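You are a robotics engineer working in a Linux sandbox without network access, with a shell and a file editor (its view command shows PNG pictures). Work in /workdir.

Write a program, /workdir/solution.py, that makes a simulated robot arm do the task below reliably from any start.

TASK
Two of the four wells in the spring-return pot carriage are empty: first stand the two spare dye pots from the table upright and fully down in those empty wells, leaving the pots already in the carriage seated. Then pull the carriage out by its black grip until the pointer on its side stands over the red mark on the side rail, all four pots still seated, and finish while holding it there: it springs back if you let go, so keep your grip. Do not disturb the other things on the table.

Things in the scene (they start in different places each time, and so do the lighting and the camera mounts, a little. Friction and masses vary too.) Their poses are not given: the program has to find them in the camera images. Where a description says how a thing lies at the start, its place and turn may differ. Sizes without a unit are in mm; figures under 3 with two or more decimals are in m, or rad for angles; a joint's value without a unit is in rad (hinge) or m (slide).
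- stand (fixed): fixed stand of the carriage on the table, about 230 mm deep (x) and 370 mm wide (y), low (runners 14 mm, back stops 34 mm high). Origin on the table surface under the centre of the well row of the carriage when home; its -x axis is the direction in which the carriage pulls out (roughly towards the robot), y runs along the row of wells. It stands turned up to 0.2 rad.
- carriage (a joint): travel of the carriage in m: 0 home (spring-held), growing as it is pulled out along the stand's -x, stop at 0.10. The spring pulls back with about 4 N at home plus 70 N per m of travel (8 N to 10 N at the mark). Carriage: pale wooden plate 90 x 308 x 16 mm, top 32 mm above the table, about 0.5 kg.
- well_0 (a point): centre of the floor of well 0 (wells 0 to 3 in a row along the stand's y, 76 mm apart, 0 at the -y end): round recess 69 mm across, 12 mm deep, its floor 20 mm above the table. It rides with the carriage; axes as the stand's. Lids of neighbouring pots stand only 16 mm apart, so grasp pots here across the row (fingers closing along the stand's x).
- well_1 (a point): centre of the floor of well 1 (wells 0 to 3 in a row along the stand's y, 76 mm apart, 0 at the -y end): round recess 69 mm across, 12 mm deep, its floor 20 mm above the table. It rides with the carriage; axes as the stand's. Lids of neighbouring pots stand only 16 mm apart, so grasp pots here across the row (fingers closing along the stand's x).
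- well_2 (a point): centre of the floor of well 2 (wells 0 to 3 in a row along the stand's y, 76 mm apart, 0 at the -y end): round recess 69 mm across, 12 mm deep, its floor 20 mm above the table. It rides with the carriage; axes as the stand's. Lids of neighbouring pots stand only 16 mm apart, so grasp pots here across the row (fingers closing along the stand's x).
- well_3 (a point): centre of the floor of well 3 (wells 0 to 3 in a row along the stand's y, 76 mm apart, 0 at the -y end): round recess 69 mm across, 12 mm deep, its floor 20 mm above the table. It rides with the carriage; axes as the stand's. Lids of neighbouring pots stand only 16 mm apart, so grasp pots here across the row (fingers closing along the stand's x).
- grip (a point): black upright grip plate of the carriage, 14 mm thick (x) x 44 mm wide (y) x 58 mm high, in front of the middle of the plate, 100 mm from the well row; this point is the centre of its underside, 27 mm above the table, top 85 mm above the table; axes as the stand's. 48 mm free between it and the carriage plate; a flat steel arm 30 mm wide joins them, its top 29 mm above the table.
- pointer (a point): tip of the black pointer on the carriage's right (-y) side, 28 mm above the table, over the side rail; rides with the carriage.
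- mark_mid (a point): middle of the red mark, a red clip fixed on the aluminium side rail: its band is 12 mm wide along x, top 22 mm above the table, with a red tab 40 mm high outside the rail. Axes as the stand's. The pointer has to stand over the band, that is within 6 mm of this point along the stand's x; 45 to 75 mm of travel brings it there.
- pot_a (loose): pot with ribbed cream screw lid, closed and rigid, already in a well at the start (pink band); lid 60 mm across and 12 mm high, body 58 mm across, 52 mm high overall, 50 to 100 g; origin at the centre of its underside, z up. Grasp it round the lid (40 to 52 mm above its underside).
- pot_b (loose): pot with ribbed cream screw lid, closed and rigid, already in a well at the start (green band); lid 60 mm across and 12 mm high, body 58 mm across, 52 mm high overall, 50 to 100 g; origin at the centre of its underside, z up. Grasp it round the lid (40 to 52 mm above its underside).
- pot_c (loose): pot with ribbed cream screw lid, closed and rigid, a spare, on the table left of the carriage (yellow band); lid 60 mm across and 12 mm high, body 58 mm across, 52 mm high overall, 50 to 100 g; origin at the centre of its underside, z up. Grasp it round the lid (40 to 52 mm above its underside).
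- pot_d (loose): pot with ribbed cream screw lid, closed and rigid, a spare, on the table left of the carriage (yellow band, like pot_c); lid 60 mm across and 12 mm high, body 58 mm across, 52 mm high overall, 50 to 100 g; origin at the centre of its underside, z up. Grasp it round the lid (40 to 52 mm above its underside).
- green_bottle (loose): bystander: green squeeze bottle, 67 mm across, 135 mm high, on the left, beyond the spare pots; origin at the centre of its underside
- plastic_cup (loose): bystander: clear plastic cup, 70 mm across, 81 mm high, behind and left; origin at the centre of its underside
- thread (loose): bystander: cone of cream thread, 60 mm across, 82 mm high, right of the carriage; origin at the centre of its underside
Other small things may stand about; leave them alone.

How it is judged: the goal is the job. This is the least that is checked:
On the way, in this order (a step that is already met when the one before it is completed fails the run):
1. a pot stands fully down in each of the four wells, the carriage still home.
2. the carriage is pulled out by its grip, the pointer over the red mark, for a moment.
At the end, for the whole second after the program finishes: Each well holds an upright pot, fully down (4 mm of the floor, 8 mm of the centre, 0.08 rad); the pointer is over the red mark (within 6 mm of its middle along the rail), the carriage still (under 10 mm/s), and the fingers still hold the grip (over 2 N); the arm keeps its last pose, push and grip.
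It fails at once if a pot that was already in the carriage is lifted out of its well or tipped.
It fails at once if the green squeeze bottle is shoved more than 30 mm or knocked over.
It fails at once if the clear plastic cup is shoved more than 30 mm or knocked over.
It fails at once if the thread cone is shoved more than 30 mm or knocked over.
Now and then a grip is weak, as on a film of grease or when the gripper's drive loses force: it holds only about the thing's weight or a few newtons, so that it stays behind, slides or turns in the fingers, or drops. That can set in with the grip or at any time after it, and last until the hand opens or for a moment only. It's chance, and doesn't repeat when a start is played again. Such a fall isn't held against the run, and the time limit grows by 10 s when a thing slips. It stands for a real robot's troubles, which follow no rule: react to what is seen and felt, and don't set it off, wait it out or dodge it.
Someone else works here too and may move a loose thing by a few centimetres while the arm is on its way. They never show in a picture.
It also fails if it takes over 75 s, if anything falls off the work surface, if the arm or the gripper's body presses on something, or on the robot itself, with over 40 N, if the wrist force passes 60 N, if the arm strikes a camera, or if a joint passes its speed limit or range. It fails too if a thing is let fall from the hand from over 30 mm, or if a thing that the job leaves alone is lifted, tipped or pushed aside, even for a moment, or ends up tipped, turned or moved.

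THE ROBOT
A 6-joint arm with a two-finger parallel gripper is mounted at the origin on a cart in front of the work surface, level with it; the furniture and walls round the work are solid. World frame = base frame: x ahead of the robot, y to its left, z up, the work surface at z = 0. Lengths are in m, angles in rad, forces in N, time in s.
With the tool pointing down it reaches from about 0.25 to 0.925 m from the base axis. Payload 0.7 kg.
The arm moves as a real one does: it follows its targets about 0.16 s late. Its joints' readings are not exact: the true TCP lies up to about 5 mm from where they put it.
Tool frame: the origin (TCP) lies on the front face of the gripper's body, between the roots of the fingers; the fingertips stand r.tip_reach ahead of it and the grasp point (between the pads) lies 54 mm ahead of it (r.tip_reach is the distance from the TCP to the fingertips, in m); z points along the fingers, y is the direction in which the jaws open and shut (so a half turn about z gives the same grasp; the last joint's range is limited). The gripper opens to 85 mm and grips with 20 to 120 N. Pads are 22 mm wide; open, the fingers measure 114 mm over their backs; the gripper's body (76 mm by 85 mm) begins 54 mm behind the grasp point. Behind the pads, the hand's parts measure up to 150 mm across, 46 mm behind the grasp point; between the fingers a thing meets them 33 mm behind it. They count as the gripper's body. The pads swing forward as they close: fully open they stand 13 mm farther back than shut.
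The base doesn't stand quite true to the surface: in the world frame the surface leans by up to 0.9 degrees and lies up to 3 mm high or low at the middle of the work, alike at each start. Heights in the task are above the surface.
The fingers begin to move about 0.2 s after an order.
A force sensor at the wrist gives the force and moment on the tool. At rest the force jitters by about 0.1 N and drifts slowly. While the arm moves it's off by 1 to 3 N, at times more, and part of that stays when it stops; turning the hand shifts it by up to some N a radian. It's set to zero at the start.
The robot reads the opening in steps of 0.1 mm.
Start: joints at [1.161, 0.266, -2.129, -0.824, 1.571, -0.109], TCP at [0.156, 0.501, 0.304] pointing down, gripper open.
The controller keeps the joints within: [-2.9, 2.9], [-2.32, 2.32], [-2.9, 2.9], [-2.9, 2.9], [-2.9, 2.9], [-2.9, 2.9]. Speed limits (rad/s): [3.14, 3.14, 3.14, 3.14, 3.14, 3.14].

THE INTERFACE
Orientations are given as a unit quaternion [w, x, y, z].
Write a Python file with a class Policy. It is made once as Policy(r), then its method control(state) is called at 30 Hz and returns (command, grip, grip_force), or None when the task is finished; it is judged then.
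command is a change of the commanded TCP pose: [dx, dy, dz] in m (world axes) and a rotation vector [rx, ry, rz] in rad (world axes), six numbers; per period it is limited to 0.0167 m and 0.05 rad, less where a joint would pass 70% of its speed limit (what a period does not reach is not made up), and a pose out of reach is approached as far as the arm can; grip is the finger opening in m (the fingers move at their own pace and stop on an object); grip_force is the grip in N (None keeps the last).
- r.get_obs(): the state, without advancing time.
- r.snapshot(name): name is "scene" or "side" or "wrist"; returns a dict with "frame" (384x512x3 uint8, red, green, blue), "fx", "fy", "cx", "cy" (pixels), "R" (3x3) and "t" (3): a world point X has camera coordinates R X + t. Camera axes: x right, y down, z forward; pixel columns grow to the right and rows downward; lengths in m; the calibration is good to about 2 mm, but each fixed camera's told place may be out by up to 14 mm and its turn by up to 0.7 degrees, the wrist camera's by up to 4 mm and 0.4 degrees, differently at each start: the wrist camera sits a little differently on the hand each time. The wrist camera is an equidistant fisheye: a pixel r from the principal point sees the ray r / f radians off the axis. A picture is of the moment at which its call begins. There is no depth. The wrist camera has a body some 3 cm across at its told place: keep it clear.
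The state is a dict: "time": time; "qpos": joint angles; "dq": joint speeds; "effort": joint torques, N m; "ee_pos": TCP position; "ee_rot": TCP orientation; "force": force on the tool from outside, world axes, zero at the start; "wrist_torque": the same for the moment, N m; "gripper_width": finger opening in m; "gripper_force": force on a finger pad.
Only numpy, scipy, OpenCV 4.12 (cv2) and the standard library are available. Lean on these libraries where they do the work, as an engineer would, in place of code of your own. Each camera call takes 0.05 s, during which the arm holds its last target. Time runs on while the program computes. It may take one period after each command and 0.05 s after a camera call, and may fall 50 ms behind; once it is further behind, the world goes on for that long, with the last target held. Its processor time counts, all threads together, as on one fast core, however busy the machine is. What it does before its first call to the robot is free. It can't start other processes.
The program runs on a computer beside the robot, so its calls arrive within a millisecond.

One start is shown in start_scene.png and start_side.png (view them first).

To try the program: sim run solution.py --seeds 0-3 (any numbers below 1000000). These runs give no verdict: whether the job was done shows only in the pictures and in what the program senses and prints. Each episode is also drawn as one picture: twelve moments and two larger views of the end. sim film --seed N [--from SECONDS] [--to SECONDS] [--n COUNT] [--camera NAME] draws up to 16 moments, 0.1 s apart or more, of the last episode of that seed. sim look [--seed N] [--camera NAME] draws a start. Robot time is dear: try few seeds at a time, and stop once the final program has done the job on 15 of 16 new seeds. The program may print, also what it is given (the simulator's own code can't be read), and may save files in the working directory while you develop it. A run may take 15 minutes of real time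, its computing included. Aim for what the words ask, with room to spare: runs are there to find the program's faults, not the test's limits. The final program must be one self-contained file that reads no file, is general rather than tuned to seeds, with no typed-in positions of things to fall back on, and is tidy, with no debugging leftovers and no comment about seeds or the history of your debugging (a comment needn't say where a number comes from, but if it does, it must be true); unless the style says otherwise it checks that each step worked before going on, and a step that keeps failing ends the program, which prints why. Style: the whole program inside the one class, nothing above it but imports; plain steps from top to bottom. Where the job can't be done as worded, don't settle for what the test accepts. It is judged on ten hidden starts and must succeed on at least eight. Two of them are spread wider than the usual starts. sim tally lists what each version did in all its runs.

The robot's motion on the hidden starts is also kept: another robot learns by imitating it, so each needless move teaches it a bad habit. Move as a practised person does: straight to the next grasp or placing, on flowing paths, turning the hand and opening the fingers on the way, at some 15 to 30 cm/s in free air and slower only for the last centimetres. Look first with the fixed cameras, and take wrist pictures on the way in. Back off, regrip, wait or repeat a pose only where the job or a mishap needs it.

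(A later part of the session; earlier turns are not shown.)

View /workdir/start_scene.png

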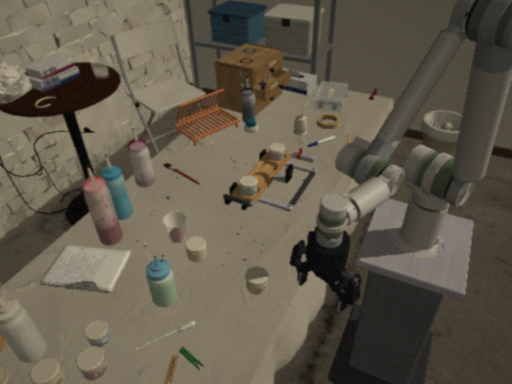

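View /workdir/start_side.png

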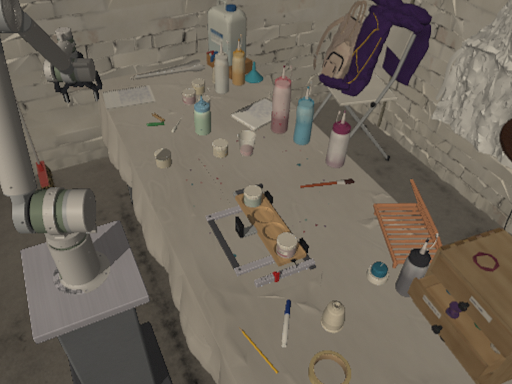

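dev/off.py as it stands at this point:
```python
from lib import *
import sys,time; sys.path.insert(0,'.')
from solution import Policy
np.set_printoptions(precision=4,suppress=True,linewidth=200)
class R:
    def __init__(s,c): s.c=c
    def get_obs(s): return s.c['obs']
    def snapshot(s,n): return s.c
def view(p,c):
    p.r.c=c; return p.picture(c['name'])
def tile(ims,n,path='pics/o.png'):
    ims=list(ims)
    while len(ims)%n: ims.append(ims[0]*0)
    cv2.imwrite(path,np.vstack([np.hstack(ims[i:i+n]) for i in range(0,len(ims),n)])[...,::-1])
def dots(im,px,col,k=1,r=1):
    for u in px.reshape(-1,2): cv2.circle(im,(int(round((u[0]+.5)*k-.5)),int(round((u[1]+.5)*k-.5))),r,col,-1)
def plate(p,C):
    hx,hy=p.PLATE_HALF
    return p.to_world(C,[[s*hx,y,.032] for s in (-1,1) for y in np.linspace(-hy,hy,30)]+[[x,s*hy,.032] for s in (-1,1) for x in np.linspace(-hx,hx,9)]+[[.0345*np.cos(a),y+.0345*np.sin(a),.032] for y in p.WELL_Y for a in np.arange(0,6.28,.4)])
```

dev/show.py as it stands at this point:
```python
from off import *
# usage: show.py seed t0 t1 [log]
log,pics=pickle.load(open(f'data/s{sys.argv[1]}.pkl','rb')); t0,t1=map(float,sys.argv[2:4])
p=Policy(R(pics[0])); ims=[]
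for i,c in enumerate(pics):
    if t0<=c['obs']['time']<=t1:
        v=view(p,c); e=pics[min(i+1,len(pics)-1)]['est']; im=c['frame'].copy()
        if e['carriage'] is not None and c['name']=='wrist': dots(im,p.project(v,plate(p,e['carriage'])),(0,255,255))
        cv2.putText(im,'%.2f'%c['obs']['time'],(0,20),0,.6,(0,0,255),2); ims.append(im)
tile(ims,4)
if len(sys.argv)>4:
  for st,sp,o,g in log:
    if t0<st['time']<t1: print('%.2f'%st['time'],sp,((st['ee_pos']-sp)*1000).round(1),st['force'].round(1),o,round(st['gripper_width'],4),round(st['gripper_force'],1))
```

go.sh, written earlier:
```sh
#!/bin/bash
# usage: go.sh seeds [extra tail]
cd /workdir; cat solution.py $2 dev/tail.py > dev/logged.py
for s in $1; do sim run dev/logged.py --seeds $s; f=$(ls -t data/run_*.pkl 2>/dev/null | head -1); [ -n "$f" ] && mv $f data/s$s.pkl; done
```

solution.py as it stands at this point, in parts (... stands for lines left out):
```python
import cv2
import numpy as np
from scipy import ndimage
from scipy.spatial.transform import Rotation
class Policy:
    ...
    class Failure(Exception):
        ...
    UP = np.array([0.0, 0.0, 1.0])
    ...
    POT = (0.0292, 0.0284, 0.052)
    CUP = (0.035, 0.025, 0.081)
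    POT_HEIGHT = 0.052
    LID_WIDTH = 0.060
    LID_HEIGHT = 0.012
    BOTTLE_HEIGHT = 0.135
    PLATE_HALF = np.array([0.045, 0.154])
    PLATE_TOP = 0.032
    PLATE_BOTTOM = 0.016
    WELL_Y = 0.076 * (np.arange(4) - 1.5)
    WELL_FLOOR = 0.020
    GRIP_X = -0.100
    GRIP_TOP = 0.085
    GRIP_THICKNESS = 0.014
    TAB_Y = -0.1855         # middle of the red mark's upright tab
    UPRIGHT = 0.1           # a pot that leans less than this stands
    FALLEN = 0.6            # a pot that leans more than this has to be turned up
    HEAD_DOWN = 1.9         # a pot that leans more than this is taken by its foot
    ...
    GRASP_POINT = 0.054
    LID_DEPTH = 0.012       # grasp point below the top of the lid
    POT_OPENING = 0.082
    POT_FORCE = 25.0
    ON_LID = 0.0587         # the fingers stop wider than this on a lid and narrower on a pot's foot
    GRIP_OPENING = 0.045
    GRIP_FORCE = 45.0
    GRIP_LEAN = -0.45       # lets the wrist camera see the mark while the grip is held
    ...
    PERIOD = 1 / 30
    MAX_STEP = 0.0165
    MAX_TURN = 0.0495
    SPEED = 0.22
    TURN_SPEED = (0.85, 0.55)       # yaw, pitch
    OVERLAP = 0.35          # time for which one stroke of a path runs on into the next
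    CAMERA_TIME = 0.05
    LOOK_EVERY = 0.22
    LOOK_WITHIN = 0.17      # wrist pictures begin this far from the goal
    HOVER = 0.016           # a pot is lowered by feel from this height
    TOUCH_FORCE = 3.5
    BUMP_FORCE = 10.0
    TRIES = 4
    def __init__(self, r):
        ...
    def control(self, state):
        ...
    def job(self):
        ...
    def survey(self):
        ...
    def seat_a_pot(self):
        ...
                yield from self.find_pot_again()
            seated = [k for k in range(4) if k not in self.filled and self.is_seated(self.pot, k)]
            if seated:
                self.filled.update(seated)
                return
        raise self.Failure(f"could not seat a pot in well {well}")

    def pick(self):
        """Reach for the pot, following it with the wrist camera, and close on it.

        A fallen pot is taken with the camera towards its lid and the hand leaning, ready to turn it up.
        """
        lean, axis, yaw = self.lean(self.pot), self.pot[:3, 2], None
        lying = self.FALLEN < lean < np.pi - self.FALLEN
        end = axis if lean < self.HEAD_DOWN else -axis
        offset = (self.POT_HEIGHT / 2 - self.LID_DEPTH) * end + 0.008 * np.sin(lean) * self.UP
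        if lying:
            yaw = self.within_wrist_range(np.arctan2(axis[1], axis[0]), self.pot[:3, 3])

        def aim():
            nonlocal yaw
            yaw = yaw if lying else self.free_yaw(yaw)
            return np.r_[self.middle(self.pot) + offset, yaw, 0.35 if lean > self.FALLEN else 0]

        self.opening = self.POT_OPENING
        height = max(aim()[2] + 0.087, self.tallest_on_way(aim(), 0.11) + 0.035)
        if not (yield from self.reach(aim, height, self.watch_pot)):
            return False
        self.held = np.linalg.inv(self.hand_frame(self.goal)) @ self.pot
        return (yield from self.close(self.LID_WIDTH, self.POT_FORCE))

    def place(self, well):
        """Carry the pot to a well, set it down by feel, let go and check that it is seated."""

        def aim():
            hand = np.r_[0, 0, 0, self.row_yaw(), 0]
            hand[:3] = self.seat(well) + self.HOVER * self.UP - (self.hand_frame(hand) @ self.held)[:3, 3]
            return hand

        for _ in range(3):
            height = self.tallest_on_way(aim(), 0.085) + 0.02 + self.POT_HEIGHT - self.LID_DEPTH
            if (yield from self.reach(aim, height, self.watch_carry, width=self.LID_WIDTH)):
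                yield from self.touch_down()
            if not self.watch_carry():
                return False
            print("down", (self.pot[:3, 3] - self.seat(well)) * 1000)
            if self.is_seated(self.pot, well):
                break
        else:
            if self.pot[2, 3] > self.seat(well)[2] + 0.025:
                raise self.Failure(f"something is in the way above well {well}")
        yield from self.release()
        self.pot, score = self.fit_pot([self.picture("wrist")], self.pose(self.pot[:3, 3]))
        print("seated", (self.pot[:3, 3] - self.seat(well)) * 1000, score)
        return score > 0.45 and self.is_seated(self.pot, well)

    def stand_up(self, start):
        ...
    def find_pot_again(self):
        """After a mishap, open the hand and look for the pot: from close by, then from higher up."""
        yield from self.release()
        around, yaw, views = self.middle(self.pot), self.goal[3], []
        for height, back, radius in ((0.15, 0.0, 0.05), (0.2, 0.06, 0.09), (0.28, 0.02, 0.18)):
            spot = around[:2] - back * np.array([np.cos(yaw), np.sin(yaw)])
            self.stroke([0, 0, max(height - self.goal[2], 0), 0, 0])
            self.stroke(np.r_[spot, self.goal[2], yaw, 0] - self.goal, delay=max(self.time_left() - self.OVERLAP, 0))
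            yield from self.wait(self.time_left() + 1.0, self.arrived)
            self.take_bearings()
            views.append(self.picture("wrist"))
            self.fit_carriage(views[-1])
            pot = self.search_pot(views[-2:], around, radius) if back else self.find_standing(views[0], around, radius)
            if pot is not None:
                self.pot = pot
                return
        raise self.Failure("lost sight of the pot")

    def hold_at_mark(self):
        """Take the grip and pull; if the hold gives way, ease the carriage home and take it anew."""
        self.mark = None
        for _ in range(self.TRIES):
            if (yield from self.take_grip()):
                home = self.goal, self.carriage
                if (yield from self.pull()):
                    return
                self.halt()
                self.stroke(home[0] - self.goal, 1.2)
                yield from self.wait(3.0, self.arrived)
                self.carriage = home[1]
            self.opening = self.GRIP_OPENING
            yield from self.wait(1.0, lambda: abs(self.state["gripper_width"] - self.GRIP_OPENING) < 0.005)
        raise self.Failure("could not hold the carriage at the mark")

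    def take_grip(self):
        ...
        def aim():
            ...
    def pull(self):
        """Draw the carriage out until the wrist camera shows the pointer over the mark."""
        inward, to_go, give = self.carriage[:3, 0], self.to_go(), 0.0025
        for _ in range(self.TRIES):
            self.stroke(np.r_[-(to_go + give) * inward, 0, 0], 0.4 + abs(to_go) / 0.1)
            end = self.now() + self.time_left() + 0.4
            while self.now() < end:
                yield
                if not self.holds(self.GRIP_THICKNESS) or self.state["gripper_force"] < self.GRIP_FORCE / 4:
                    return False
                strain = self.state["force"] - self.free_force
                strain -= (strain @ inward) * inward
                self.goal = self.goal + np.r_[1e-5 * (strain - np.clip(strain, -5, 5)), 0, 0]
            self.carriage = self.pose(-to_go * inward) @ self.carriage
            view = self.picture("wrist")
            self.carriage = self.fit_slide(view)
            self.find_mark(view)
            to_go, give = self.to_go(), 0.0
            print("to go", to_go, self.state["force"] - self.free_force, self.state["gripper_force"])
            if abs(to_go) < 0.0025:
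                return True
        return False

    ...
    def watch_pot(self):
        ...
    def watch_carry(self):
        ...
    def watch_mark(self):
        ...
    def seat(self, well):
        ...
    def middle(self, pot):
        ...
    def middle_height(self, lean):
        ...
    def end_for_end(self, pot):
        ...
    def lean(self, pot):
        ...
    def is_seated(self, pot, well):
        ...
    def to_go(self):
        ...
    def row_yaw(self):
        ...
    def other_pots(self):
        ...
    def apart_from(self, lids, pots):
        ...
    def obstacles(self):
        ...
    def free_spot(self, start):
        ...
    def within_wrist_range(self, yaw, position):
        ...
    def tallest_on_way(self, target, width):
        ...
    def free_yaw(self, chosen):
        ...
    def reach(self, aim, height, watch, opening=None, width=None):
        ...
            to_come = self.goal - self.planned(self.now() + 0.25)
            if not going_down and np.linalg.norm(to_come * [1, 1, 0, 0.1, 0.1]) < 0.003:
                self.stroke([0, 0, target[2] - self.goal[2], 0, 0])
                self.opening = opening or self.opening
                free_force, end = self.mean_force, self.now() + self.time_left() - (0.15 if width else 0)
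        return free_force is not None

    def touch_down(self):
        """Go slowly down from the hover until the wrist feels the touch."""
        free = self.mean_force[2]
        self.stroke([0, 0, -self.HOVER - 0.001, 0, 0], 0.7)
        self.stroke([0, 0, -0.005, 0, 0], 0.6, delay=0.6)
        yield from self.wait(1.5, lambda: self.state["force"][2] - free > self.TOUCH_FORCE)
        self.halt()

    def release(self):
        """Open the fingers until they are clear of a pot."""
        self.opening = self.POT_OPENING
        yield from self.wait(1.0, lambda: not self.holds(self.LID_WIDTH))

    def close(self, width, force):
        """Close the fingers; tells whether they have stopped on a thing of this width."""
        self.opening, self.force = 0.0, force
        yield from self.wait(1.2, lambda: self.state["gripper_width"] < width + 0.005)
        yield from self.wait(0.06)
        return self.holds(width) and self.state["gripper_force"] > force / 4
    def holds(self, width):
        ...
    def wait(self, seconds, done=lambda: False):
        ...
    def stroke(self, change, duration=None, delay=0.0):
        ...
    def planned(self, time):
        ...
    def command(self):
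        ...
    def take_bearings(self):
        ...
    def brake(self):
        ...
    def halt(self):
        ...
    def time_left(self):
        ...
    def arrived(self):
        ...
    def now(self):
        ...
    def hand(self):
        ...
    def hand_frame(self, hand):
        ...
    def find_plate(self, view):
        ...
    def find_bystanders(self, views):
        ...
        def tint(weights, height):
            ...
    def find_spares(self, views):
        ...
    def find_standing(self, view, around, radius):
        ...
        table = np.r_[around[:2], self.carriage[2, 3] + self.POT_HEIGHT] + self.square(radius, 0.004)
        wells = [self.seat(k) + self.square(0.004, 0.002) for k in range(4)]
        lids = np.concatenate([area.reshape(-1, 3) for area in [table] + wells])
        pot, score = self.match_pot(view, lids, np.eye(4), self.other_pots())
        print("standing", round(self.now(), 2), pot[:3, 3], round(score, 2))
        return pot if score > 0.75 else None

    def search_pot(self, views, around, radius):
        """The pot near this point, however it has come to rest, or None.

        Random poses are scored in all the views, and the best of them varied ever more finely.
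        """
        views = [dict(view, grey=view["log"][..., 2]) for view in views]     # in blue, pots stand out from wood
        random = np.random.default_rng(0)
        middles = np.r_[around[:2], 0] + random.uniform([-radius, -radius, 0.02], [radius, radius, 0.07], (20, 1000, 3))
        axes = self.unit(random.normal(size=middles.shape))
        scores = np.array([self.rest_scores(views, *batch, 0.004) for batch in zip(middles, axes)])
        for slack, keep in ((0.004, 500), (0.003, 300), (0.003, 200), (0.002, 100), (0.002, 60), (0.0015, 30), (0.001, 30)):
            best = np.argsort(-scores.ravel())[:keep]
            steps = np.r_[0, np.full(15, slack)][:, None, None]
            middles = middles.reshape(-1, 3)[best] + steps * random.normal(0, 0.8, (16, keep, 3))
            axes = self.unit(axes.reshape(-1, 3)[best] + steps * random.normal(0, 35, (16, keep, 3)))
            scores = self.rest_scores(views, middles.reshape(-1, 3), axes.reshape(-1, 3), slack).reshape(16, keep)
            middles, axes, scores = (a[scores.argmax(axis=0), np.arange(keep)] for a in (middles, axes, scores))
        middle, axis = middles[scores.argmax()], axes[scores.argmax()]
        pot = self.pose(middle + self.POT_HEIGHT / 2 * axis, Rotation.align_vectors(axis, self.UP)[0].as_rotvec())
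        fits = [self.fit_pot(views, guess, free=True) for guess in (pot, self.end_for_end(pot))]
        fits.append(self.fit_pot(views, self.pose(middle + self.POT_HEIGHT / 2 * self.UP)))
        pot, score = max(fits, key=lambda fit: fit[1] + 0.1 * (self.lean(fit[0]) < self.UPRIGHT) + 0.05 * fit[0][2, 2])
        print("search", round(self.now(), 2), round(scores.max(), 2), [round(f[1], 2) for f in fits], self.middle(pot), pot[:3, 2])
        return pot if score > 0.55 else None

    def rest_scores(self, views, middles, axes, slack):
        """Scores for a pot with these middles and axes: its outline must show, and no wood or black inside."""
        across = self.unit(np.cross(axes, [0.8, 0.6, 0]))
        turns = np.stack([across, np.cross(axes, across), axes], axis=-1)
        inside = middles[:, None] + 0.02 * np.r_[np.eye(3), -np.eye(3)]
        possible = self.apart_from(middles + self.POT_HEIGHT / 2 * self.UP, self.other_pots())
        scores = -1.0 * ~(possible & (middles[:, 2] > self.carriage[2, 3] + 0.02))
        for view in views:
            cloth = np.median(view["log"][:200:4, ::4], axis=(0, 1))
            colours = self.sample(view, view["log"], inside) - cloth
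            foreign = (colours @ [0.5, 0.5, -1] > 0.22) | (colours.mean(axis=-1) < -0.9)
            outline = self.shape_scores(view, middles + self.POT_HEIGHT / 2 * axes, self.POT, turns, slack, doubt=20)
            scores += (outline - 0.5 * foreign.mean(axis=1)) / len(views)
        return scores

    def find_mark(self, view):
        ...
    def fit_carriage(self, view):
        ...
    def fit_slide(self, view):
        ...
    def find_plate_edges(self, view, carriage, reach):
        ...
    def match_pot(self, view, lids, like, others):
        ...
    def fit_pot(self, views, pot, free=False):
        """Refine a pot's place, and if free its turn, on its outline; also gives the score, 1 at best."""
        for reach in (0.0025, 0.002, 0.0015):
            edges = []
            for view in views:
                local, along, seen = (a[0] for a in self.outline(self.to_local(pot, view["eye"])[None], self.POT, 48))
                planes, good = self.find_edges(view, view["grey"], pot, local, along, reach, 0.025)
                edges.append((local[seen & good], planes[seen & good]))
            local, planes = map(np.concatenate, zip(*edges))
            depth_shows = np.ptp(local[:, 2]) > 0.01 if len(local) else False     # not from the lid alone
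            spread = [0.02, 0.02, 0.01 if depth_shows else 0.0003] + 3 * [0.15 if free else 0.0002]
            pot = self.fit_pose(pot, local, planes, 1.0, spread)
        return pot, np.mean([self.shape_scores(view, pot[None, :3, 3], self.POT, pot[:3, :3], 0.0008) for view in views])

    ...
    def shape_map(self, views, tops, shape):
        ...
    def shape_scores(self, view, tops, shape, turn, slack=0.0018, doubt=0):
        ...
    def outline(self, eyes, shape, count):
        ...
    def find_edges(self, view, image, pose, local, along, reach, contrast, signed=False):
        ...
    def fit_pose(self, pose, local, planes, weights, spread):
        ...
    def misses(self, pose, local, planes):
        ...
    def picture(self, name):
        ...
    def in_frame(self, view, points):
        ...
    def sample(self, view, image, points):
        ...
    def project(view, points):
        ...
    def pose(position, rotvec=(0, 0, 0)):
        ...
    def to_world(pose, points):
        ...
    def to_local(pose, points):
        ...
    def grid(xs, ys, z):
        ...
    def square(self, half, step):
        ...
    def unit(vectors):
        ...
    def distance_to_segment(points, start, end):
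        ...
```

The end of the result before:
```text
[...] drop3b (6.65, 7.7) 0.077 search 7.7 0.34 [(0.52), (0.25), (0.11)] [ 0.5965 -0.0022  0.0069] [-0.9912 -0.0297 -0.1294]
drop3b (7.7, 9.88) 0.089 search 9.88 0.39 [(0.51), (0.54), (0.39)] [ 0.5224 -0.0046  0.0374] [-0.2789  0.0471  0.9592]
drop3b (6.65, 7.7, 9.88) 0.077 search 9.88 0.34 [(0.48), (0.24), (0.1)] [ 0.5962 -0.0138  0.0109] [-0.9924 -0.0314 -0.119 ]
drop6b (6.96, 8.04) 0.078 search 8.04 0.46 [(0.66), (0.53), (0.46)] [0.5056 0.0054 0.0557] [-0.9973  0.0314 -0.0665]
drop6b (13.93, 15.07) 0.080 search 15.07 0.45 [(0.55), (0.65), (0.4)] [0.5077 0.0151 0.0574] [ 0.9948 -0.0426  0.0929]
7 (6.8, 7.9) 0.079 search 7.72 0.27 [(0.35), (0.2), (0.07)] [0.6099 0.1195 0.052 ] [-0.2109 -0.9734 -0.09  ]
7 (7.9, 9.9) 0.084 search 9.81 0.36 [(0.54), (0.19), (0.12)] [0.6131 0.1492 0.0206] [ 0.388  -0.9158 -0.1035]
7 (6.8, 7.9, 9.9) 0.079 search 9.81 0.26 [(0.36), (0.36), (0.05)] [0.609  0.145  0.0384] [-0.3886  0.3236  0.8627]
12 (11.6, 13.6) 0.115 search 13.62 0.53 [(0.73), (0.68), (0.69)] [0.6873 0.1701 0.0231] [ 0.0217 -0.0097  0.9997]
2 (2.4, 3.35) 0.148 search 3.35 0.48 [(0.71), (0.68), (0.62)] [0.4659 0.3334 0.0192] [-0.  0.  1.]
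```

```bash
cd /workdir && cp dev/sol_b.py solution.py && cat > dev/t12.py <<'EOF'
from off import *
import solution, io, contextlib
from scipy.spatial.transform import Rotation
from multiprocessing import Pool
cv2.setNumThreads(1)
C=[('drop8',(6.47,7.83),(.42,.21),[(.468,.262,.048)],{1,3},.09,(.385,.255,.024),(-.12,.99,0)),
('drop8',(7.83,9.76),(.42,.21),[(.468,.262,.048)],{1,3},.18,(.385,.255,.024),(-.12,.99,0)),
('drop7',(6.83,7.94),(.52,.08),[],{0,2},.09,(.533,.126,.025),(.36,-.93,0)),
('drop7',(16.21,18.86),(.4,.35),[],{0,2},.09,(.38,.375,.019),(0,0,1)),
('drop3',(6.73,9.79),(.52,.05),[],{1,3},.18,(.533,.008,.054),(-.66,-.71,-.2)),
('drop3',(6.73,8.28),(.52,.05),[],{1,3},.09,(.533,.008,.054),(-.66,-.71,-.2)),
('drop3b',(6.65,7.7),(.52,.07),[],{1,3},.09,(.522,-.002,.05),(-.2,-.97,0)),
('drop3b',(7.7,9.88),(.52,.07),[],{1,3},.18,(.522,-.002,.05),(-.2,-.97,0)),
('drop6b',(6.96,8.04),(.53,.05),[],{1,2},.09,(.505,.006,.055),(1,0,0)),
('drop6b',(13.93,15.07),(.51,.02),[],{1,2},.09,(.508,.015,.057),(1,0,0.1)),
('7',(7.9,9.9),(.52,.08),[],{0,2},.18,(.609,.16,.022),(-.37,.92,0)),
('12',(11.6,13.6),(.68,.17),[],{0,2,3},.09,(.687,.17,.023),(0,0,1))]
class P(Policy):
    def search(self, views, around, radius, seed, cell, n_final, batches, flank):
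        views = [dict(view, grey=view["log"][..., 2]) for view in views]
        random = np.random.default_rng(seed)
        middles = np.r_[around[:2], 0] + random.uniform([-radius, -radius, 0.02], [radius, radius, 0.07], (batches, 1000, 3))
        axes = self.unit(random.normal(size=middles.shape))
        scores = np.concatenate([self.rest_scores(views, *batch, 0.004) for batch in zip(middles, axes)])
        middles,axes=middles.reshape(-1,3),axes.reshape(-1,3)
        def top(keep,cell):
            order=np.argsort(-scores)
            if not cell: return order[:keep]
            cells=np.round(np.c_[middles[:,:2]/cell,1.5*abs(axes)])[order]
            return order[np.sort(np.unique(cells,axis=0,return_index=True)[1])][:keep]
        for slack, keep in flank:
            best = top(keep,cell); keep=len(best)
            steps = np.r_[0, np.full(15, slack)][:, None, None]
            middles = middles[best] + steps * random.normal(0, 0.8, (16, keep, 3))
            axes = self.unit(axes[best] + steps * random.normal(0, 35, (16, keep, 3)))
            scores = self.rest_scores(views, middles.reshape(-1, 3), axes.reshape(-1, 3), slack).reshape(16, keep)
            middles, axes, scores = (a[scores.argmax(axis=0), np.arange(keep)] for a in (middles, axes, scores))
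        fits=[]
        for k in top(n_final,cell):
            middle,axis=middles[k],axes[k]
            pot = self.pose(middle + self.POT_HEIGHT / 2 * axis, Rotation.align_vectors(axis, self.UP)[0].as_rotvec())
            fits += [self.fit_pot(views, guess, free=True) for guess in (pot, self.end_for_end(pot))]
        return max(fits,key=lambda f:f[1])
S0=((0.004, 500), (0.003, 300), (0.003, 200), (0.002, 100), (0.002, 60), (0.0015, 30), (0.001, 30))
S1=((0.004, 600), (0.003, 500), (0.003, 400), (0.002, 300),(0.002,200), (0.002, 100), (0.0015, 60), (0.001, 30), (0.001, 30))
V={'base':(0,1,20,S0),'cell':(.02,6,20,S0),'cell3':(.03,8,20,S0),'big':(.02,8,40,S1)}
def job(a):
    vn,ci,seed=a; name,ts,around,spares,filled,rad,tm,ta=C[ci]
    log,pics=pickle.load(open(f'data/s{name}.pkl','rb')); p=P(R(pics[0])); p.spares=[np.array(x) for x in spares]; p.filled=filled; p.cup=np.array([.75,.225,.08]); p.bottle=np.array([.5,.6,.135])
    cs=[min(pics,key=lambda c:abs(c['obs']['time']-t)) for t in ts]; vs=[view(p,c) for c in cs]; p.carriage=cs[-1]['est']['carriage']
    t0=time.process_time(); pot,sc=p.search(vs,np.array(around),rad,seed,*V[vn]); dt=time.process_time()-t0
    ok=np.linalg.norm(p.middle(pot)-tm)<.014 and abs(pot[:3,2]@p.unit(np.array(ta,float)))>.93
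    return ok,sc,dt
if __name__=='__main__':
    import os; print(os.cpu_count())
    with Pool(4) as pool:
        for vn in sys.argv[1:]:
            r=np.array(pool.map(job,[(vn,ci,s) for ci in range(len(C)) for s in range(3)])).reshape(len(C),3,3)
            print(vn,r[...,0].sum(axis=1),r[...,0].mean(),'t',r[...,2].mean()); print('  ',(r[...,1]*(2*r[...,0]-1)).round(2).tolist())
EOF
OMP_NUM_THREADS=1 OPENBLAS_NUM_THREADS=1 python3 dev/t12.py base cell cell3 big
```

```text
4
base [1. 0. 2. 3. 0. 3. 0. 0. 3. 3. 3. 3.] 0.5833333333333334 t 1.1448747635555556
   [[0.72, -0.35, -0.38], [-0.39, -0.4, -0.41], [-0.67, 0.74, 0.72], [0.72, 0.65, 0.66], [-0.53, -0.54, -0.52], [0.7, 0.69, 0.72], [-0.54, -0.53, -0.55], [-0.52, -0.52, -0.49], [0.7, 0.57, 0.68], [0.63, 0.62, 0.65], [0.63, 0.63, 0.64], [0.74, 0.75, 0.77]]
cell [1. 0. 3. 3. 0. 3. 0. 0. 1. 3. 0. 3.] 0.4722222222222222 t 1.2463601117777776
   [[0.7, -0.44, -0.42], [-0.43, -0.49, -0.42], [0.73, 0.74, 0.76], [0.69, 0.63, 0.66], [-0.56, -0.6, -0.56], [0.73, 0.73, 0.67], [-0.54, -0.55, -0.56], [-0.57, -0.59, -0.54], [0.6, -0.47, -0.58], [0.68, 0.6, 0.64], [-0.51, -0.56, -0.48], [0.81, 0.81, 0.76]]
cell3 [0. 0. 1. 3. 1. 2. 0. 0. 1. 3. 0. 3.] 0.3888888888888889 t 1.192634841333333
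   [[-0.34, -0.6, -0.57], [-0.49, -0.45, -0.41], [-0.47, -0.48, 0.56], [0.56, 0.63, 0.46], [0.71, -0.6, -0.53], [0.67, -0.48, 0.65], [-0.54, -0.54, -0.53], [-0.49, -0.55, -0.54], [-0.56, -0.53, 0.54], [0.57, 0.55, 0.58], [-0.49, -0.51, -0.53], [0.77, 0.75, 0.73]]
big [1. 0. 3. 3. 0. 2. 0. 0. 1. 2. 0. 3.] 0.4166666666666667 t 2.252739802722223
   [[-0.37, 0.71, -0.48], [-0.43, -0.46, -0.47], [0.76, 0.71, 0.76], [0.62, 0.69, 0.67], [-0.6, -0.56, -0.56], [-0.52, 0.72, 0.73], [-0.55, -0.55, -0.54], [-0.56, -0.53, -0.52], [0.74, -0.56, -0.52], [0.57, 0.66, -0.49], [-0.56, -0.48, -0.58], [0.76, 0.8, 0.8]]
```

```bash
cd /workdir && python3 - <<'EOF'
s=open('dev/t12.py').read()
a=s.index('        middles = np.r_[around'); b=s.index('        scores = np.concatenate')
s=s[:a]+'''        middles = np.r_[around[:2], self.carriage[2,3]+0.028] + random.uniform([-radius, -radius, 0], [radius, radius, 0], (batches, 1000, 3))
        on = (abs(self.to_local(self.carriage, middles)[..., :2] + [0.03, 0]) < [0.1, 0.17]).all(axis=-1)
        middles[..., 2] += on * random.uniform(0, 0.035, on.shape)
        axes = self.unit(random.normal(0, [1, 1, 0.15], middles.shape))
        axes[:2] = self.UP
'''+s[b:]
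s=s.replace("V={","V={'b3':(0,3,20,S0),'b40':(0,1,40,S1),'c1':(0.008,4,30,S1),")
open('dev/t13.py','w').write(s)
EOF
OMP_NUM_THREADS=1 OPENBLAS_NUM_THREADS=1 python3 dev/t13.py base b40 c1
```

```text
4
base [3. 3. 3. 3. 1. 3. 0. 0. 3. 3. 3. 3.] 0.7777777777777778 t 1.1077159045277776
   [[0.72, 0.72, 0.72], [0.67, 0.66, 0.66], [0.71, 0.74, 0.74], [0.69, 0.68, 0.7], [0.71, -0.54, -0.53], [0.74, 0.71, 0.7], [-0.55, -0.55, -0.52], [-0.52, -0.52, -0.52], [0.7, 0.73, 0.63], [0.6, 0.67, 0.59], [0.64, 0.64, 0.63], [0.73, 0.76, 0.75]]
b40 [3. 2. 3. 3. 0. 3. 0. 0. 3. 3. 3. 3.] 0.7222222222222222 t 1.9940701779444447
   [[0.72, 0.72, 0.71], [0.67, 0.67, -0.43], [0.74, 0.7, 0.72], [0.66, 0.63, 0.71], [-0.53, -0.53, -0.53], [0.74, 0.71, 0.72], [-0.55, -0.55, -0.55], [-0.51, -0.52, -0.5], [0.73, 0.74, 0.73], [0.6, 0.59, 0.64], [0.63, 0.64, 0.63], [0.8, 0.75, 0.78]]
c1 [3. 1. 3. 3. 1. 3. 0. 0. 3. 2. 0. 3.] 0.6111111111111112 t 1.7957001776111108
   [[0.72, 0.72, 0.71], [-0.43, -0.43, 0.67], [0.75, 0.77, 0.75], [0.68, 0.72, 0.68], [-0.54, 0.71, -0.54], [0.72, 0.61, 0.73], [-0.55, -0.55, -0.55], [-0.52, -0.52, -0.52], [0.75, 0.75, 0.73], [-0.55, 0.61, 0.59], [-0.45, -0.51, -0.52], [0.79, 0.76, 0.76]]
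```

```bash
cd /workdir && python3 - <<'EOF'
s=open('/workdir/solution.py').read()
def rep(a,b):
    global s
    assert s.count(a)==1,(s.count(a),a)
    s=s.replace(a,b)
rep('''        middles = np.r_[around[:2], 0] + random.uniform([-radius, -radius, 0.02], [radius, radius, 0.07], (20, 1000, 3))
        axes = self.unit(random.normal(size=middles.shape))
''','''        middles = around + random.uniform(-radius, radius, (20, 1000, 3))
        middles[..., 2] = random.uniform(*self.rest_heights(middles))
        axes = self.unit(random.normal(0, [1, 1, 0.15], middles.shape))     # mostly lying
        axes[:2] = self.UP
''')
rep('''    def rest_scores(self''','''    def rest_heights(self, middles):
        """The lowest and highest that a pot's middle can come to rest at these places."""
        x, y, _ = np.moveaxis(self.to_local(self.carriage, middles), -1, 0)
        on_plate = (x > -0.065) & (x < 0.09) & (abs(y) < 0.17)
        on_stand = (x > -0.18) & (x < 0.09) & (abs(y) < 0.2)
        return self.carriage[2, 3] + 0.024 + np.array([0.02 * on_plate, 0.005 + 0.035 * on_stand])

    def rest_scores(self''')
rep('''(middles[:, 2] > self.carriage[2, 3] + 0.02))''','''(middles[:, 2] > self.rest_heights(middles)[0] - 0.005))''')
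open('/workdir/solution.py','w').write(s)
s=open('dev/t13.py').read()
a=s.index('        middles = np.r_[around'); b=s.index('        axes = self.unit(random.normal(0, [1')
s=s[:a]+'''        middles = np.r_[around[:2],0] + random.uniform(-radius, radius, (batches, 1000, 3))
        middles[..., 2] = random.uniform(*self.rest_heights(middles))
'''+s[b:]
s=s.replace("    return ok,sc,dt","    if not ok: print(name,ts,p.middle(pot),pot[:3,2],sc)\n    return ok,sc,dt")
open('dev/t13.py','w').write(s)
EOF
OMP_NUM_THREADS=1 OPENBLAS_NUM_THREADS=1 python3 dev/t13.py base
```

```text
4
drop3 (6.73, 9.79) [ 0.5976 -0.0343  0.007 ] [-0.9909 -0.0317 -0.1306] 0.5182839662600787
drop3 (6.73, 9.79) [ 0.5982 -0.057   0.0075] [-0.9912 -0.031  -0.1289] 0.5258831855578301
drop8 (7.83, 9.76) [0.2487 0.2783 0.0268] [-0.7087 -0.0002  0.7055] 0.4046390973604642
drop3b (7.7, 9.88) [ 0.5957 -0.0082  0.0127] [-0.9923 -0.0302 -0.12  ] 0.5197184391510792
drop3b (7.7, 9.88) [ 0.5962 -0.0182  0.0115] [-0.9922 -0.0302 -0.1208] 0.5084478916266025
drop3b (7.7, 9.88) [ 0.4543 -0.0527  0.0365] [-0.9847 -0.0279  0.1719] 0.48920792188399875
drop8 (6.47, 7.83) [0.3915 0.2656 0.042 ] [ 0.957   0.1467 -0.2503] 0.32416261159456694
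drop3b (6.65, 7.7) [0.5961 0.0033 0.0084] [-0.9917 -0.03   -0.1251] 0.5426088479849008
drop3b (6.65, 7.7) [ 0.5967 -0.0123  0.0077] [-0.9915 -0.0306 -0.1263] 0.5268759360680213
drop3b (6.65, 7.7) [0.5963 0.0015 0.0075] [-0.9916 -0.0311 -0.1255] 0.5307003901554987
7 (7.9, 9.9) [0.4432 0.0241 0.0727] [ 0.99   -0.1105 -0.0874] 0.5603274198678824
7 (7.9, 9.9) [0.4397 0.0066 0.0563] [ 0.9896 -0.1166 -0.0845] 0.49100446701049805
base [2. 2. 3. 3. 1. 3. 0. 0. 3. 3. 1. 3.] 0.6666666666666666 t 1.0490928592222224
   [[0.71, -0.32, 0.72], [0.67, 0.67, -0.4], [0.7, 0.7, 0.72], [0.63, 0.71, 0.66], [0.68, -0.52, -0.53], [0.73, 0.7, 0.68], [-0.54, -0.53, -0.53], [-0.52, -0.51, -0.49], [0.68, 0.66, 0.73], [0.63, 0.62, 0.58], [0.63, -0.56, -0.49], [0.78, 0.78, 0.78]]
```

```bash
cd /workdir && python3 - <<'EOF'
s=open('/workdir/solution.py').read()
def rep(a,b):
    global s
    assert s.count(a)==1,(s.count(a),a)
    s=s.replace(a,b)
rep('''        for height, back, radius in ((0.15, 0.0, 0.05), (0.2, 0.06, 0.09), (0.28, 0.02, 0.18)):
            spot = around[:2] - back * np.array([np.cos(yaw), np.sin(yaw)])
''','''        for back, aside, height, radius in ((0, 0, 0.15, 0.05), (0.04, 0.06, 0.19, 0.1), (0.07, -0.02, 0.25, 0.18)):
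            spot = self.to_world(self.pose(around, [0, 0, yaw]), [-back, aside, 0])[:2]
''')
rep("return pot if score > 0.55 else None","return pot if score > 0.57 else None")
rep("(20, 1000, 3))","(30, 1000, 3))")
rep("axes[:2] = self.UP","axes[:3] = self.UP")
open('/workdir/solution.py','w').write(s)
EOF
sed 's/DROPS/[0.2]/' dev/drop.py > dev/d1.py; dev/go.sh 3 dev/d1.py 2>&1 | grep -v '^    nb\|^    mark\|^    carry' | tail -120;  sed 's/DROPS/[0.27]/' dev/drop.py > dev/d1.py; dev/go.sh 8 dev/d1.py 2>&1 | grep -v '^    nb\|^    mark\|^    carry' | tail -120
```

```text
seed 3: ran (20.77 s, 1.9 s of it while the program computed)
  peaks (forces smoothed over 0.04 s; joint_speed as a share of its limit): {'wrist_N': 19.64, 'joint_speed': 0.32}; upsets: ['pot_c was moved 25 mm at 2.2 s']
  printed:
    pot 2.45 [0.508  0.2765 0.0457] 0.75
    pot 2.77 [0.5075 0.2768 0.0454] 0.54
    pot 3.08 [0.5077 0.2782 0.0458] 0.77
    pot 3.4 [0.5085 0.2771 0.0515] 0.97
    pot 3.72 [0.5088 0.2773 0.0508] 0.91
    DROP 5.6167 [-0.0105  0.1912  0.1313]
    lost 5.88
    standing 6.73 [ 0.5272 -0.0029  0.0713] 0.54
    search 9.12 0.4 [np.float64(0.57), np.float64(0.46), np.float64(0.57)] [ 0.5241 -0.0013  0.0442] [0. 0. 1.]
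    pot 9.73 [0.6031 0.3605 0.0388] 0.45
    pot 10.05 [0.603  0.3525 0.0472] 0.87
    pot 10.37 [0.6032 0.3509 0.0486] 0.93
    pot 10.68 [0.6037 0.3504 0.0501] 0.91
    down [0.5442 0.3721 1.1552]
    seated [0.7054 0.289  1.0171] 0.8153709020370092
    to go 0.0006249999999999128 [10.0404 -5.7472  0.0198] 47.14932918548584
seed 3 drawn, picture: /workdir/pics/film_24_3.png
1 run
seed 8: stopped at 13.37 s: the force at the wrist passed 60 N (13.37 s, 1.9 s of it while the program computed)
  peaks (forces smoothed over 0.04 s; joint_speed as a share of its limit): {'wrist_N': 60.75, 'joint_speed': 0.38}; upsets: ['pot_c was moved 16 mm at 3.0 s']
  printed:
    pot 2.82 [0.3854 0.1957 0.048 ] 0.88
    pot 3.13 [0.395  0.2101 0.0486] 0.88
    pot 3.45 [0.3955 0.2101 0.0492] 0.84
    pot 3.77 [0.3963 0.2096 0.0511] 0.8
    pot 4.08 [0.3969 0.21   0.0503] 0.85
    pot 4.4 [0.3975 0.2104 0.0498] 0.89
    DROP 5.4333 [-0.2289  0.1818  0.1062]
    lost 5.7
    standing 6.45 [0.397  0.2428 0.0333] 0.4
    search 8.93 0.49 [np.float64(0.77), np.float64(0.66), np.float64(0.46)] [0.3933 0.2563 0.0227] [-0.1887  0.9816  0.0294]
    pot 11.68 [0.3831 0.2755 0.0199] 0.65
    pot 12.0 [0.3849 0.2741 0.0213] 0.64
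    pot 12.32 [0.3863 0.2743 0.025 ] 0.74
    pot 12.63 [0.3869 0.2742 0.0256] 0.82
    pot 12.95 [0.3877 0.2734 0.0239] 0.72
    pot 13.27 [0.3888 0.2706 0.02  ] 0.82
    bump 13.3 [-9.2278  1.5804 50.1246] [0.3565 0.2805 0.5269]
seed 8 drawn, picture: /workdir/pics/film_25_8.png
1 run
```

```bash
cd /workdir && python3 - <<'EOF'
s=open('/workdir/solution.py').read()
def rep(a,b):
    global s
    assert s.count(a)==1,(s.count(a),a)
    s=s.replace(a,b)
def between(a,b,new):
    global s
    i=s.index(a); j=s.index(b,i)
    s=s[:i]+new+s[j:]
rep("    TRIES = 4\n","    TRIES = 3\n")
rep("        for _ in range(3):\n            height = self.tallest","        for _ in range(self.TRIES):\n            height = self.tallest")
between('''    def pick(self):''','''    def place(self, well):''','''    def pick(self):
        """Reach for the pot, following it with the wrist camera, and close on it.

        A fallen pot is approached by feel, the hand leaning and its camera towards the lid, to turn it up.
        """
        lean, axis = self.lean(self.pot), self.pot[:3, 2]
        pitch, by_feel = (0.35, 0.045) if lean > self.FALLEN else (0, 0)
        end = axis if lean < self.HEAD_DOWN else -axis
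        offset = (self.POT_HEIGHT / 2 - self.LID_DEPTH) * end + (0.008 * np.sin(lean) + by_feel) * self.UP
        lying = self.FALLEN < lean < np.pi - self.FALLEN
        yaw = self.within_wrist_range(np.arctan2(axis[1], axis[0]), self.pot[:3, 3]) if lying else None

        def aim():
            nonlocal yaw
            yaw = yaw if lying else self.free_yaw(yaw)
            return np.r_[self.middle(self.pot) + offset, yaw, pitch]

        self.opening = self.POT_OPENING
        height = max(aim()[2] + 0.087 - by_feel, self.tallest_on_way(aim(), 0.11) + 0.035)
        if not (yield from self.reach(aim, height, self.watch_pot)):
            return False
        if by_feel:
            self.stroke([0, 0, -by_feel, 0, 0], 3.0)
            if (yield from self.feel_for_touch()):
                return False
        self.held = np.linalg.inv(self.hand_frame(self.goal)) @ self.pot
        return (yield from self.close(self.LID_WIDTH, self.POT_FORCE))

''')
between('''    def touch_down(self):''','''    def release(self):''','''    def touch_down(self):
        """Lower the pot slowly from the hover until it touches."""
        self.stroke([0, 0, -self.HOVER - 0.001, 0, 0], 0.7)
        self.stroke([0, 0, -0.005, 0, 0], 0.6, delay=0.6)
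        yield from self.feel_for_touch()

    def feel_for_touch(self):
        """Let a descent run to its end or until the wrist feels a touch; tells whether it did."""
        limit = self.mean_force[2] + self.TOUCH_FORCE
        yield from self.wait(self.time_left() + 0.3, lambda: self.state["force"][2] > limit)
        self.halt()
        return self.state["force"][2] > limit

''')
rep('''            pot = self.search_pot(views[-2:], around, radius) if back else self.find_standing(views[0], around, radius)
''','''            pot = self.find_standing(views[-1], around, radius)
            if pot is None and len(views) > 1:
                pot = self.search_pot(views[-2:], around, radius)
''')
rep('''        return pot if score > 0.57 else None''','''        seated = any(self.is_seated(pot, k) for k in range(4))      # only a plain view may settle that
        return pot if score > 0.57 and not seated else None''')
open('/workdir/solution.py','w').write(s)
EOF
python3 dev/show.py 3 6 9.5; cp pics/o.png pics/o1.png; cp data/s3.pkl data/sdrop3c.pkl
sed 's/DROPS/[0.27]/' dev/drop.py > dev/d1.py; dev/go.sh 8 dev/d1.py 2>&1 | grep -v '^    nb\|^    mark\|^    carry\|^    pot' | tail -120
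```

View /workdir/pics/o1.png

```text
seed 8: ran (36.15 s, 10.25 s of it while the program computed)
  peaks (forces smoothed over 0.04 s; joint_speed as a share of its limit): {'wrist_N': 8.56, 'joint_speed': 0.34}; upsets: ['pot_c was moved 16 mm at 3.0 s']
  printed:
    DROP 5.4667 [-0.2289  0.1819  0.1062]
    lost 5.73
    standing 6.45 [0.3928 0.2333 0.0591] 0.42
    standing 7.63 [0.3893 0.244  0.0402] 0.43
    search 8.91 0.35 [np.float64(0.57), np.float64(0.52), np.float64(0.43)] [0.3859 0.2551 0.0166] [0. 0. 1.]
    standing 10.12 [0.3826 0.2494 0.0374] 0.45
    search 11.48 0.36 [np.float64(0.76), np.float64(0.77), np.float64(0.72)] [0.4684 0.2618 0.0248] [-0.0189 -0.0479  0.9987]
    lost 12.43
    standing 13.42 [0.5098 0.2163 0.0454] 0.15
    standing 14.63 [0.3705 0.2501 0.0267] 0.32
    search 15.96 0.32 [np.float64(0.81), np.float64(0.78), np.float64(0.71)] [0.4693 0.2627 0.028 ] [ 0.0319 -0.0215  0.9993]
    lost 16.91
    standing 18.06 [0.5129 0.2173 0.0479] 0.2
    standing 19.24 [0.3709 0.2485 0.0304] 0.42
    search 20.7 0.33 [np.float64(0.81), np.float64(0.66), np.float64(0.73)] [0.4693 0.2633 0.0264] [ 0.0348 -0.0072  0.9994]
    lost 21.65
    standing 22.8 [0.5137 0.2181 0.0506] 0.2
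    standing 23.98 [0.3791 0.2491 0.0353] 0.34
    search 25.39 0.33 [np.float64(0.8), np.float64(0.8), np.float64(0.79)] [0.4692 0.2633 0.0264] [ 0.0382 -0.0084  0.9992]
    lost 26.34
    standing 27.49 [0.5142 0.2182 0.0517] 0.2
    standing 28.68 [0.38   0.2493 0.0386] 0.38
    search 30.07 0.34 [np.float64(0.83), np.float64(0.78), np.float64(0.8)] [0.4692 0.2633 0.0264] [ 0.0353 -0.0091  0.9993]
    lost 31.02
    standing 32.17 [0.5145 0.2182 0.0519] 0.22
    standing 33.35 [0.3773 0.2486 0.0343] 0.33
    search 34.75 0.32 [np.float64(0.49), np.float64(0.61), np.float64(0.59)] [0.4699 0.2628 0.0383] [0. 0. 1.]
    Stopped: could not seat a pot in well 0
seed 8 drawn, picture: /workdir/pics/film_26_8.png
1 run
```

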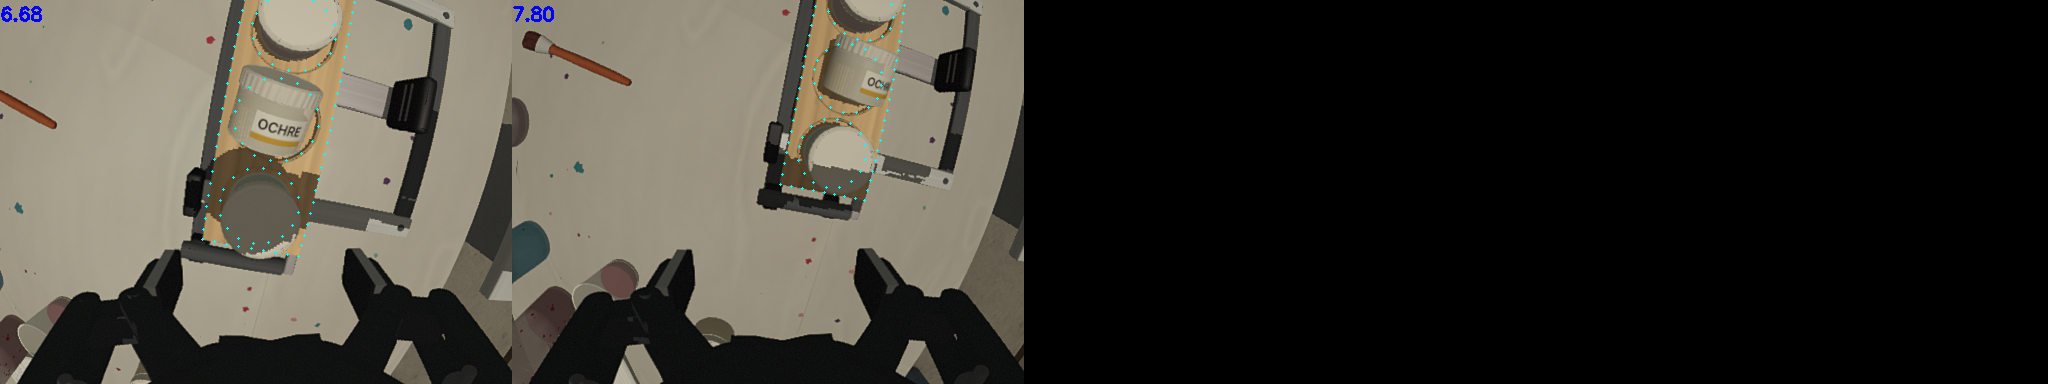

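```bash
cd /workdir && cp data/s8.pkl data/sdrop8b.pkl && python3 - <<'EOF'
s=open('/workdir/solution.py').read()
def between(a,b,new):
    global s
    i=s.index(a); j=s.index(b,i)
    s=s[:i]+new+s[j:]
between('''    def search_pot(self''','''    def rest_heights(self''','''    def search_pot(self, views, around, radius):
        """The pot near this point, however it has come to rest, or None."""
        views = [dict(view, grey=view["log"][..., 2]) for view in views]     # in blue, pots stand out from wood
        middle, _ = self.best_rest_pose(views, around, radius)
        middle, axis = self.best_rest_pose(views, middle, 0.02)
        pot = self.pose(middle + self.POT_HEIGHT / 2 * axis, Rotation.align_vectors(axis, self.UP)[0].as_rotvec())
        fits = [self.fit_pot(views, guess, free=True) for guess in (pot, self.end_for_end(pot))]
        fits.append(self.fit_pot(views, self.pose(middle + self.POT_HEIGHT / 2 * self.UP)))
        pot, score = max(fits, key=lambda fit: fit[1] + 0.1 * (self.lean(fit[0]) < self.UPRIGHT) + 0.05 * fit[0][2, 2])
        print("search", round(self.now(), 2), [round(float(f[1]), 2) for f in fits], self.middle(pot), pot[:3, 2])
        seated = any(self.is_seated(pot, k) for k in range(4))      # only a plain view may settle that
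        return pot if score > 0.57 and not seated and self.has_room(self.middle(pot)[None])[0] else None

    def best_rest_pose(self, views, around, radius):
        """A pot's middle and axis: random poses are scored, and the best of them varied ever more finely."""
        random = np.random.default_rng(0)
        middles = around + random.uniform(-radius, radius, (20, 1000, 3))
        middles[..., 2] = random.uniform(*self.rest_heights(middles))
        axes = self.unit(random.normal(0, [1, 1, 0.15], middles.shape))     # mostly lying
        axes[:2] = self.UP
        scores = np.array([self.rest_scores(views, *batch, 0.004) for batch in zip(middles, axes)])
        for slack, keep in ((0.004, 500), (0.003, 300), (0.003, 200), (0.002, 100), (0.002, 60), (0.0015, 30), (0.001, 30)):
            best = np.argsort(-scores.ravel())[:keep]
            steps = np.r_[0, np.full(15, slack)][:, None, None]
            middles = middles.reshape(-1, 3)[best] + steps * random.normal(0, 0.8, (16, keep, 3))
            axes = self.unit(axes.reshape(-1, 3)[best] + steps * random.normal(0, 35, (16, keep, 3)))
            scores = self.rest_scores(views, middles.reshape(-1, 3), axes.reshape(-1, 3), slack).reshape(16, keep)
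            middles, axes, scores = (a[scores.argmax(axis=0), np.arange(keep)] for a in (middles, axes, scores))
        return middles[scores.argmax()], axes[scores.argmax()]

    def has_room(self, middles):
        """Which of these places for a pot's middle are clear of the table, the carriage and the other things."""
        level = np.c_[middles[:, :2], np.full(len(middles), 0.06)]
        return self.apart_from(level, self.other_pots()) & (middles[:, 2] > self.rest_heights(middles)[0] - 0.009)

''')
a=s.index("        possible = self.apart_from"); b=s.index("        for view in views:\n            cloth")
s=s[:a]+"        scores = -1.0 * ~self.has_room(middles)\n"+s[b:]
open('/workdir/solution.py','w').write(s)
EOF
cat > dev/t14.py <<'EOF'
from t12 import *
C+=[('drop3c',(6.68,7.8),(.52,.07),[],{1,3},.1,(.522,-.002,.05),(-.2,-.97,0)),
('drop8b',(6.4,7.58),(.39,.21),[(.468,.262,.048)],{1,3},.1,(.388,.256,.023),(-.19,.98,0)),
('drop8b',(7.58,10.07),(.39,.21),[(.468,.262,.048)],{1,3},.18,(.388,.256,.023),(-.19,.98,0)),
('drop8b',(13.37,14.58),(.45,.26),[(.468,.262,.048)],{1,3},.1,(.388,.256,.023),(-.19,.98,0))]
def job(a):
    ci,seed=a; name,ts,around,spares,filled,rad,tm,ta=C[ci]
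    log,pics=pickle.load(open(f'data/s{name}.pkl','rb')); p=Policy(R(pics[0])); p.spares=[np.array(x) for x in spares]; p.filled=filled; p.cup=np.array([.75,.225,.08]); p.bottle=np.array([.5,.6,.135])
    cs=[min(pics,key=lambda c:abs(c['obs']['time']-t)) for t in ts]; vs=[view(p,c) for c in cs]; p.carriage=cs[-1]['est']['carriage']
    t0=time.process_time(); f=io.StringIO()
    with contextlib.redirect_stdout(f): pot=p.search_pot(vs,np.r_[around,0]+.004*seed,rad)
    dt=time.process_time()-t0
    ok=0 if pot is None else 1 if np.linalg.norm(p.middle(pot)-tm)<.014 and abs(pot[:3,2]@p.unit(np.array(ta,float)))>.93 else -1
    if ok<1: print(ok,name,ts,f.getvalue(),end='')
    return ok,dt
if __name__=='__main__':
    with Pool(4) as pool:
        r=np.array(pool.map(job,[(ci,s) for ci in range(len(C)) for s in range(3)])).reshape(len(C),3,2)
    print(r[...,0].astype(int).tolist(),(r[...,0]>0).mean(),r[...,1].mean())
EOF
OMP_NUM_THREADS=1 OPENBLAS_NUM_THREADS=1 python3 dev/t14.py
```

```text
0 drop3b (6.65, 7.7) search 7.7 [0.56, 0.37, 0.12] [ 0.5964 -0.0011  0.0078] [-0.9914 -0.0308 -0.1272]
0 drop3b (6.65, 7.7) search 7.7 [0.56, 0.36, 0.09] [ 0.5962 -0.002   0.0087] [-0.9917 -0.0299 -0.1254]
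0 drop3b (6.65, 7.7) search 7.7 [0.55, 0.37, 0.11] [ 0.5964 -0.0009  0.0075] [-0.9915 -0.031  -0.1265]
0 drop3c (6.68, 7.8) search 7.8 [0.56, 0.52, 0.54] [ 0.525  -0.0008  0.0474] [0. 0. 1.]
0 drop3c (6.68, 7.8) search 7.8 [0.55, 0.54, 0.52] [ 0.5251 -0.0007  0.0469] [0. 0. 1.]
0 drop3c (6.68, 7.8) search 7.8 [0.56, 0.5, 0.56] [ 0.5241 -0.0013  0.0434] [0. 0. 1.]
0 drop3 (6.73, 9.79) search 9.79 [0.51, 0.54, 0.28] [0.5256 0.0013 0.0642] [0.1692 0.2304 0.9583]
0 drop3 (6.73, 9.79) search 9.79 [0.54, 0.33, 0.11] [ 0.5979 -0.0539  0.0084] [-0.992  -0.0293 -0.1228]
0 drop3 (6.73, 9.79) search 9.79 [0.54, 0.27, 0.13] [0.5495 0.1595 0.0252] [ 0.0695 -0.8905 -0.4497]
0 drop3b (7.7, 9.88) search 9.88 [0.52, 0.35, 0.12] [0.5952 0.0063 0.0133] [-0.9923 -0.0316 -0.12  ]
0 drop3b (7.7, 9.88) search 9.88 [0.51, 0.37, 0.08] [0.5949 0.0148 0.0131] [-0.9922 -0.0318 -0.1207]
0 drop3b (7.7, 9.88) search 9.88 [0.52, 0.35, 0.11] [0.5952 0.0061 0.0131] [-0.9923 -0.0312 -0.1201]
0 drop8b (13.37, 14.58) search 14.58 [0.31, 0.21, 0.04] [0.5258 0.1982 0.0255] [ 0.1051 -0.9693  0.2221]
0 drop8b (13.37, 14.58) search 14.58 [0.32, 0.35, 0.19] [0.52   0.1628 0.0337] [ 0.1107 -0.9937  0.0175]
0 drop8b (13.37, 14.58) search 14.58 [0.37, 0.25, 0.26] [0.3891 0.2553 0.026 ] [0. 0. 1.]
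0 drop8 (7.83, 9.76) search 9.76 [0.44, 0.38, -0.02] [0.3159 0.2918 0.0224] [-0.7183  0.0019  0.6957]
0 drop8 (7.83, 9.76) search 9.76 [0.42, 0.42, -0.06] [0.3172 0.2898 0.0238] [-0.7178 -0.0004  0.6963]
0 7 (7.9, 9.9) search 9.81 [0.45, 0.37, 0.44] [0.6138 0.1618 0.0099] [-0. -0.  1.]
0 7 (7.9, 9.9) search 9.81 [0.44, 0.34, 0.41] [0.6131 0.1616 0.0111] [-0. -0.  1.]
0 drop8b (7.58, 10.07) search 10.07 [0.46, 0.32, 0.18] [0.5013 0.0637 0.0153] [-0.9932 -0.1152 -0.0165]
0 drop8b (7.58, 10.07) search 10.07 [0.38, 0.33, 0.07] [0.5568 0.1428 0.0239] [0.8867 0.1048 0.4504]
0 drop8b (7.58, 10.07) search 10.07 [0.29, 0.3, 0.08] [0.559  0.143  0.0222] [0.9355 0.1043 0.3375]
[[1, 1, 1], [1, 0, 0], [1, 1, 1], [1, 1, 1], [0, 0, 0], [1, 1, 1], [0, 0, 0], [0, 0, 0], [1, 1, 1], [1, 1, 1], [1, 0, 0], [1, 1, 1], [0, 0, 0], [1, 1, 1], [0, 0, 0], [0, 0, 0]] 0.5416666666666666 2.1213700544375
```

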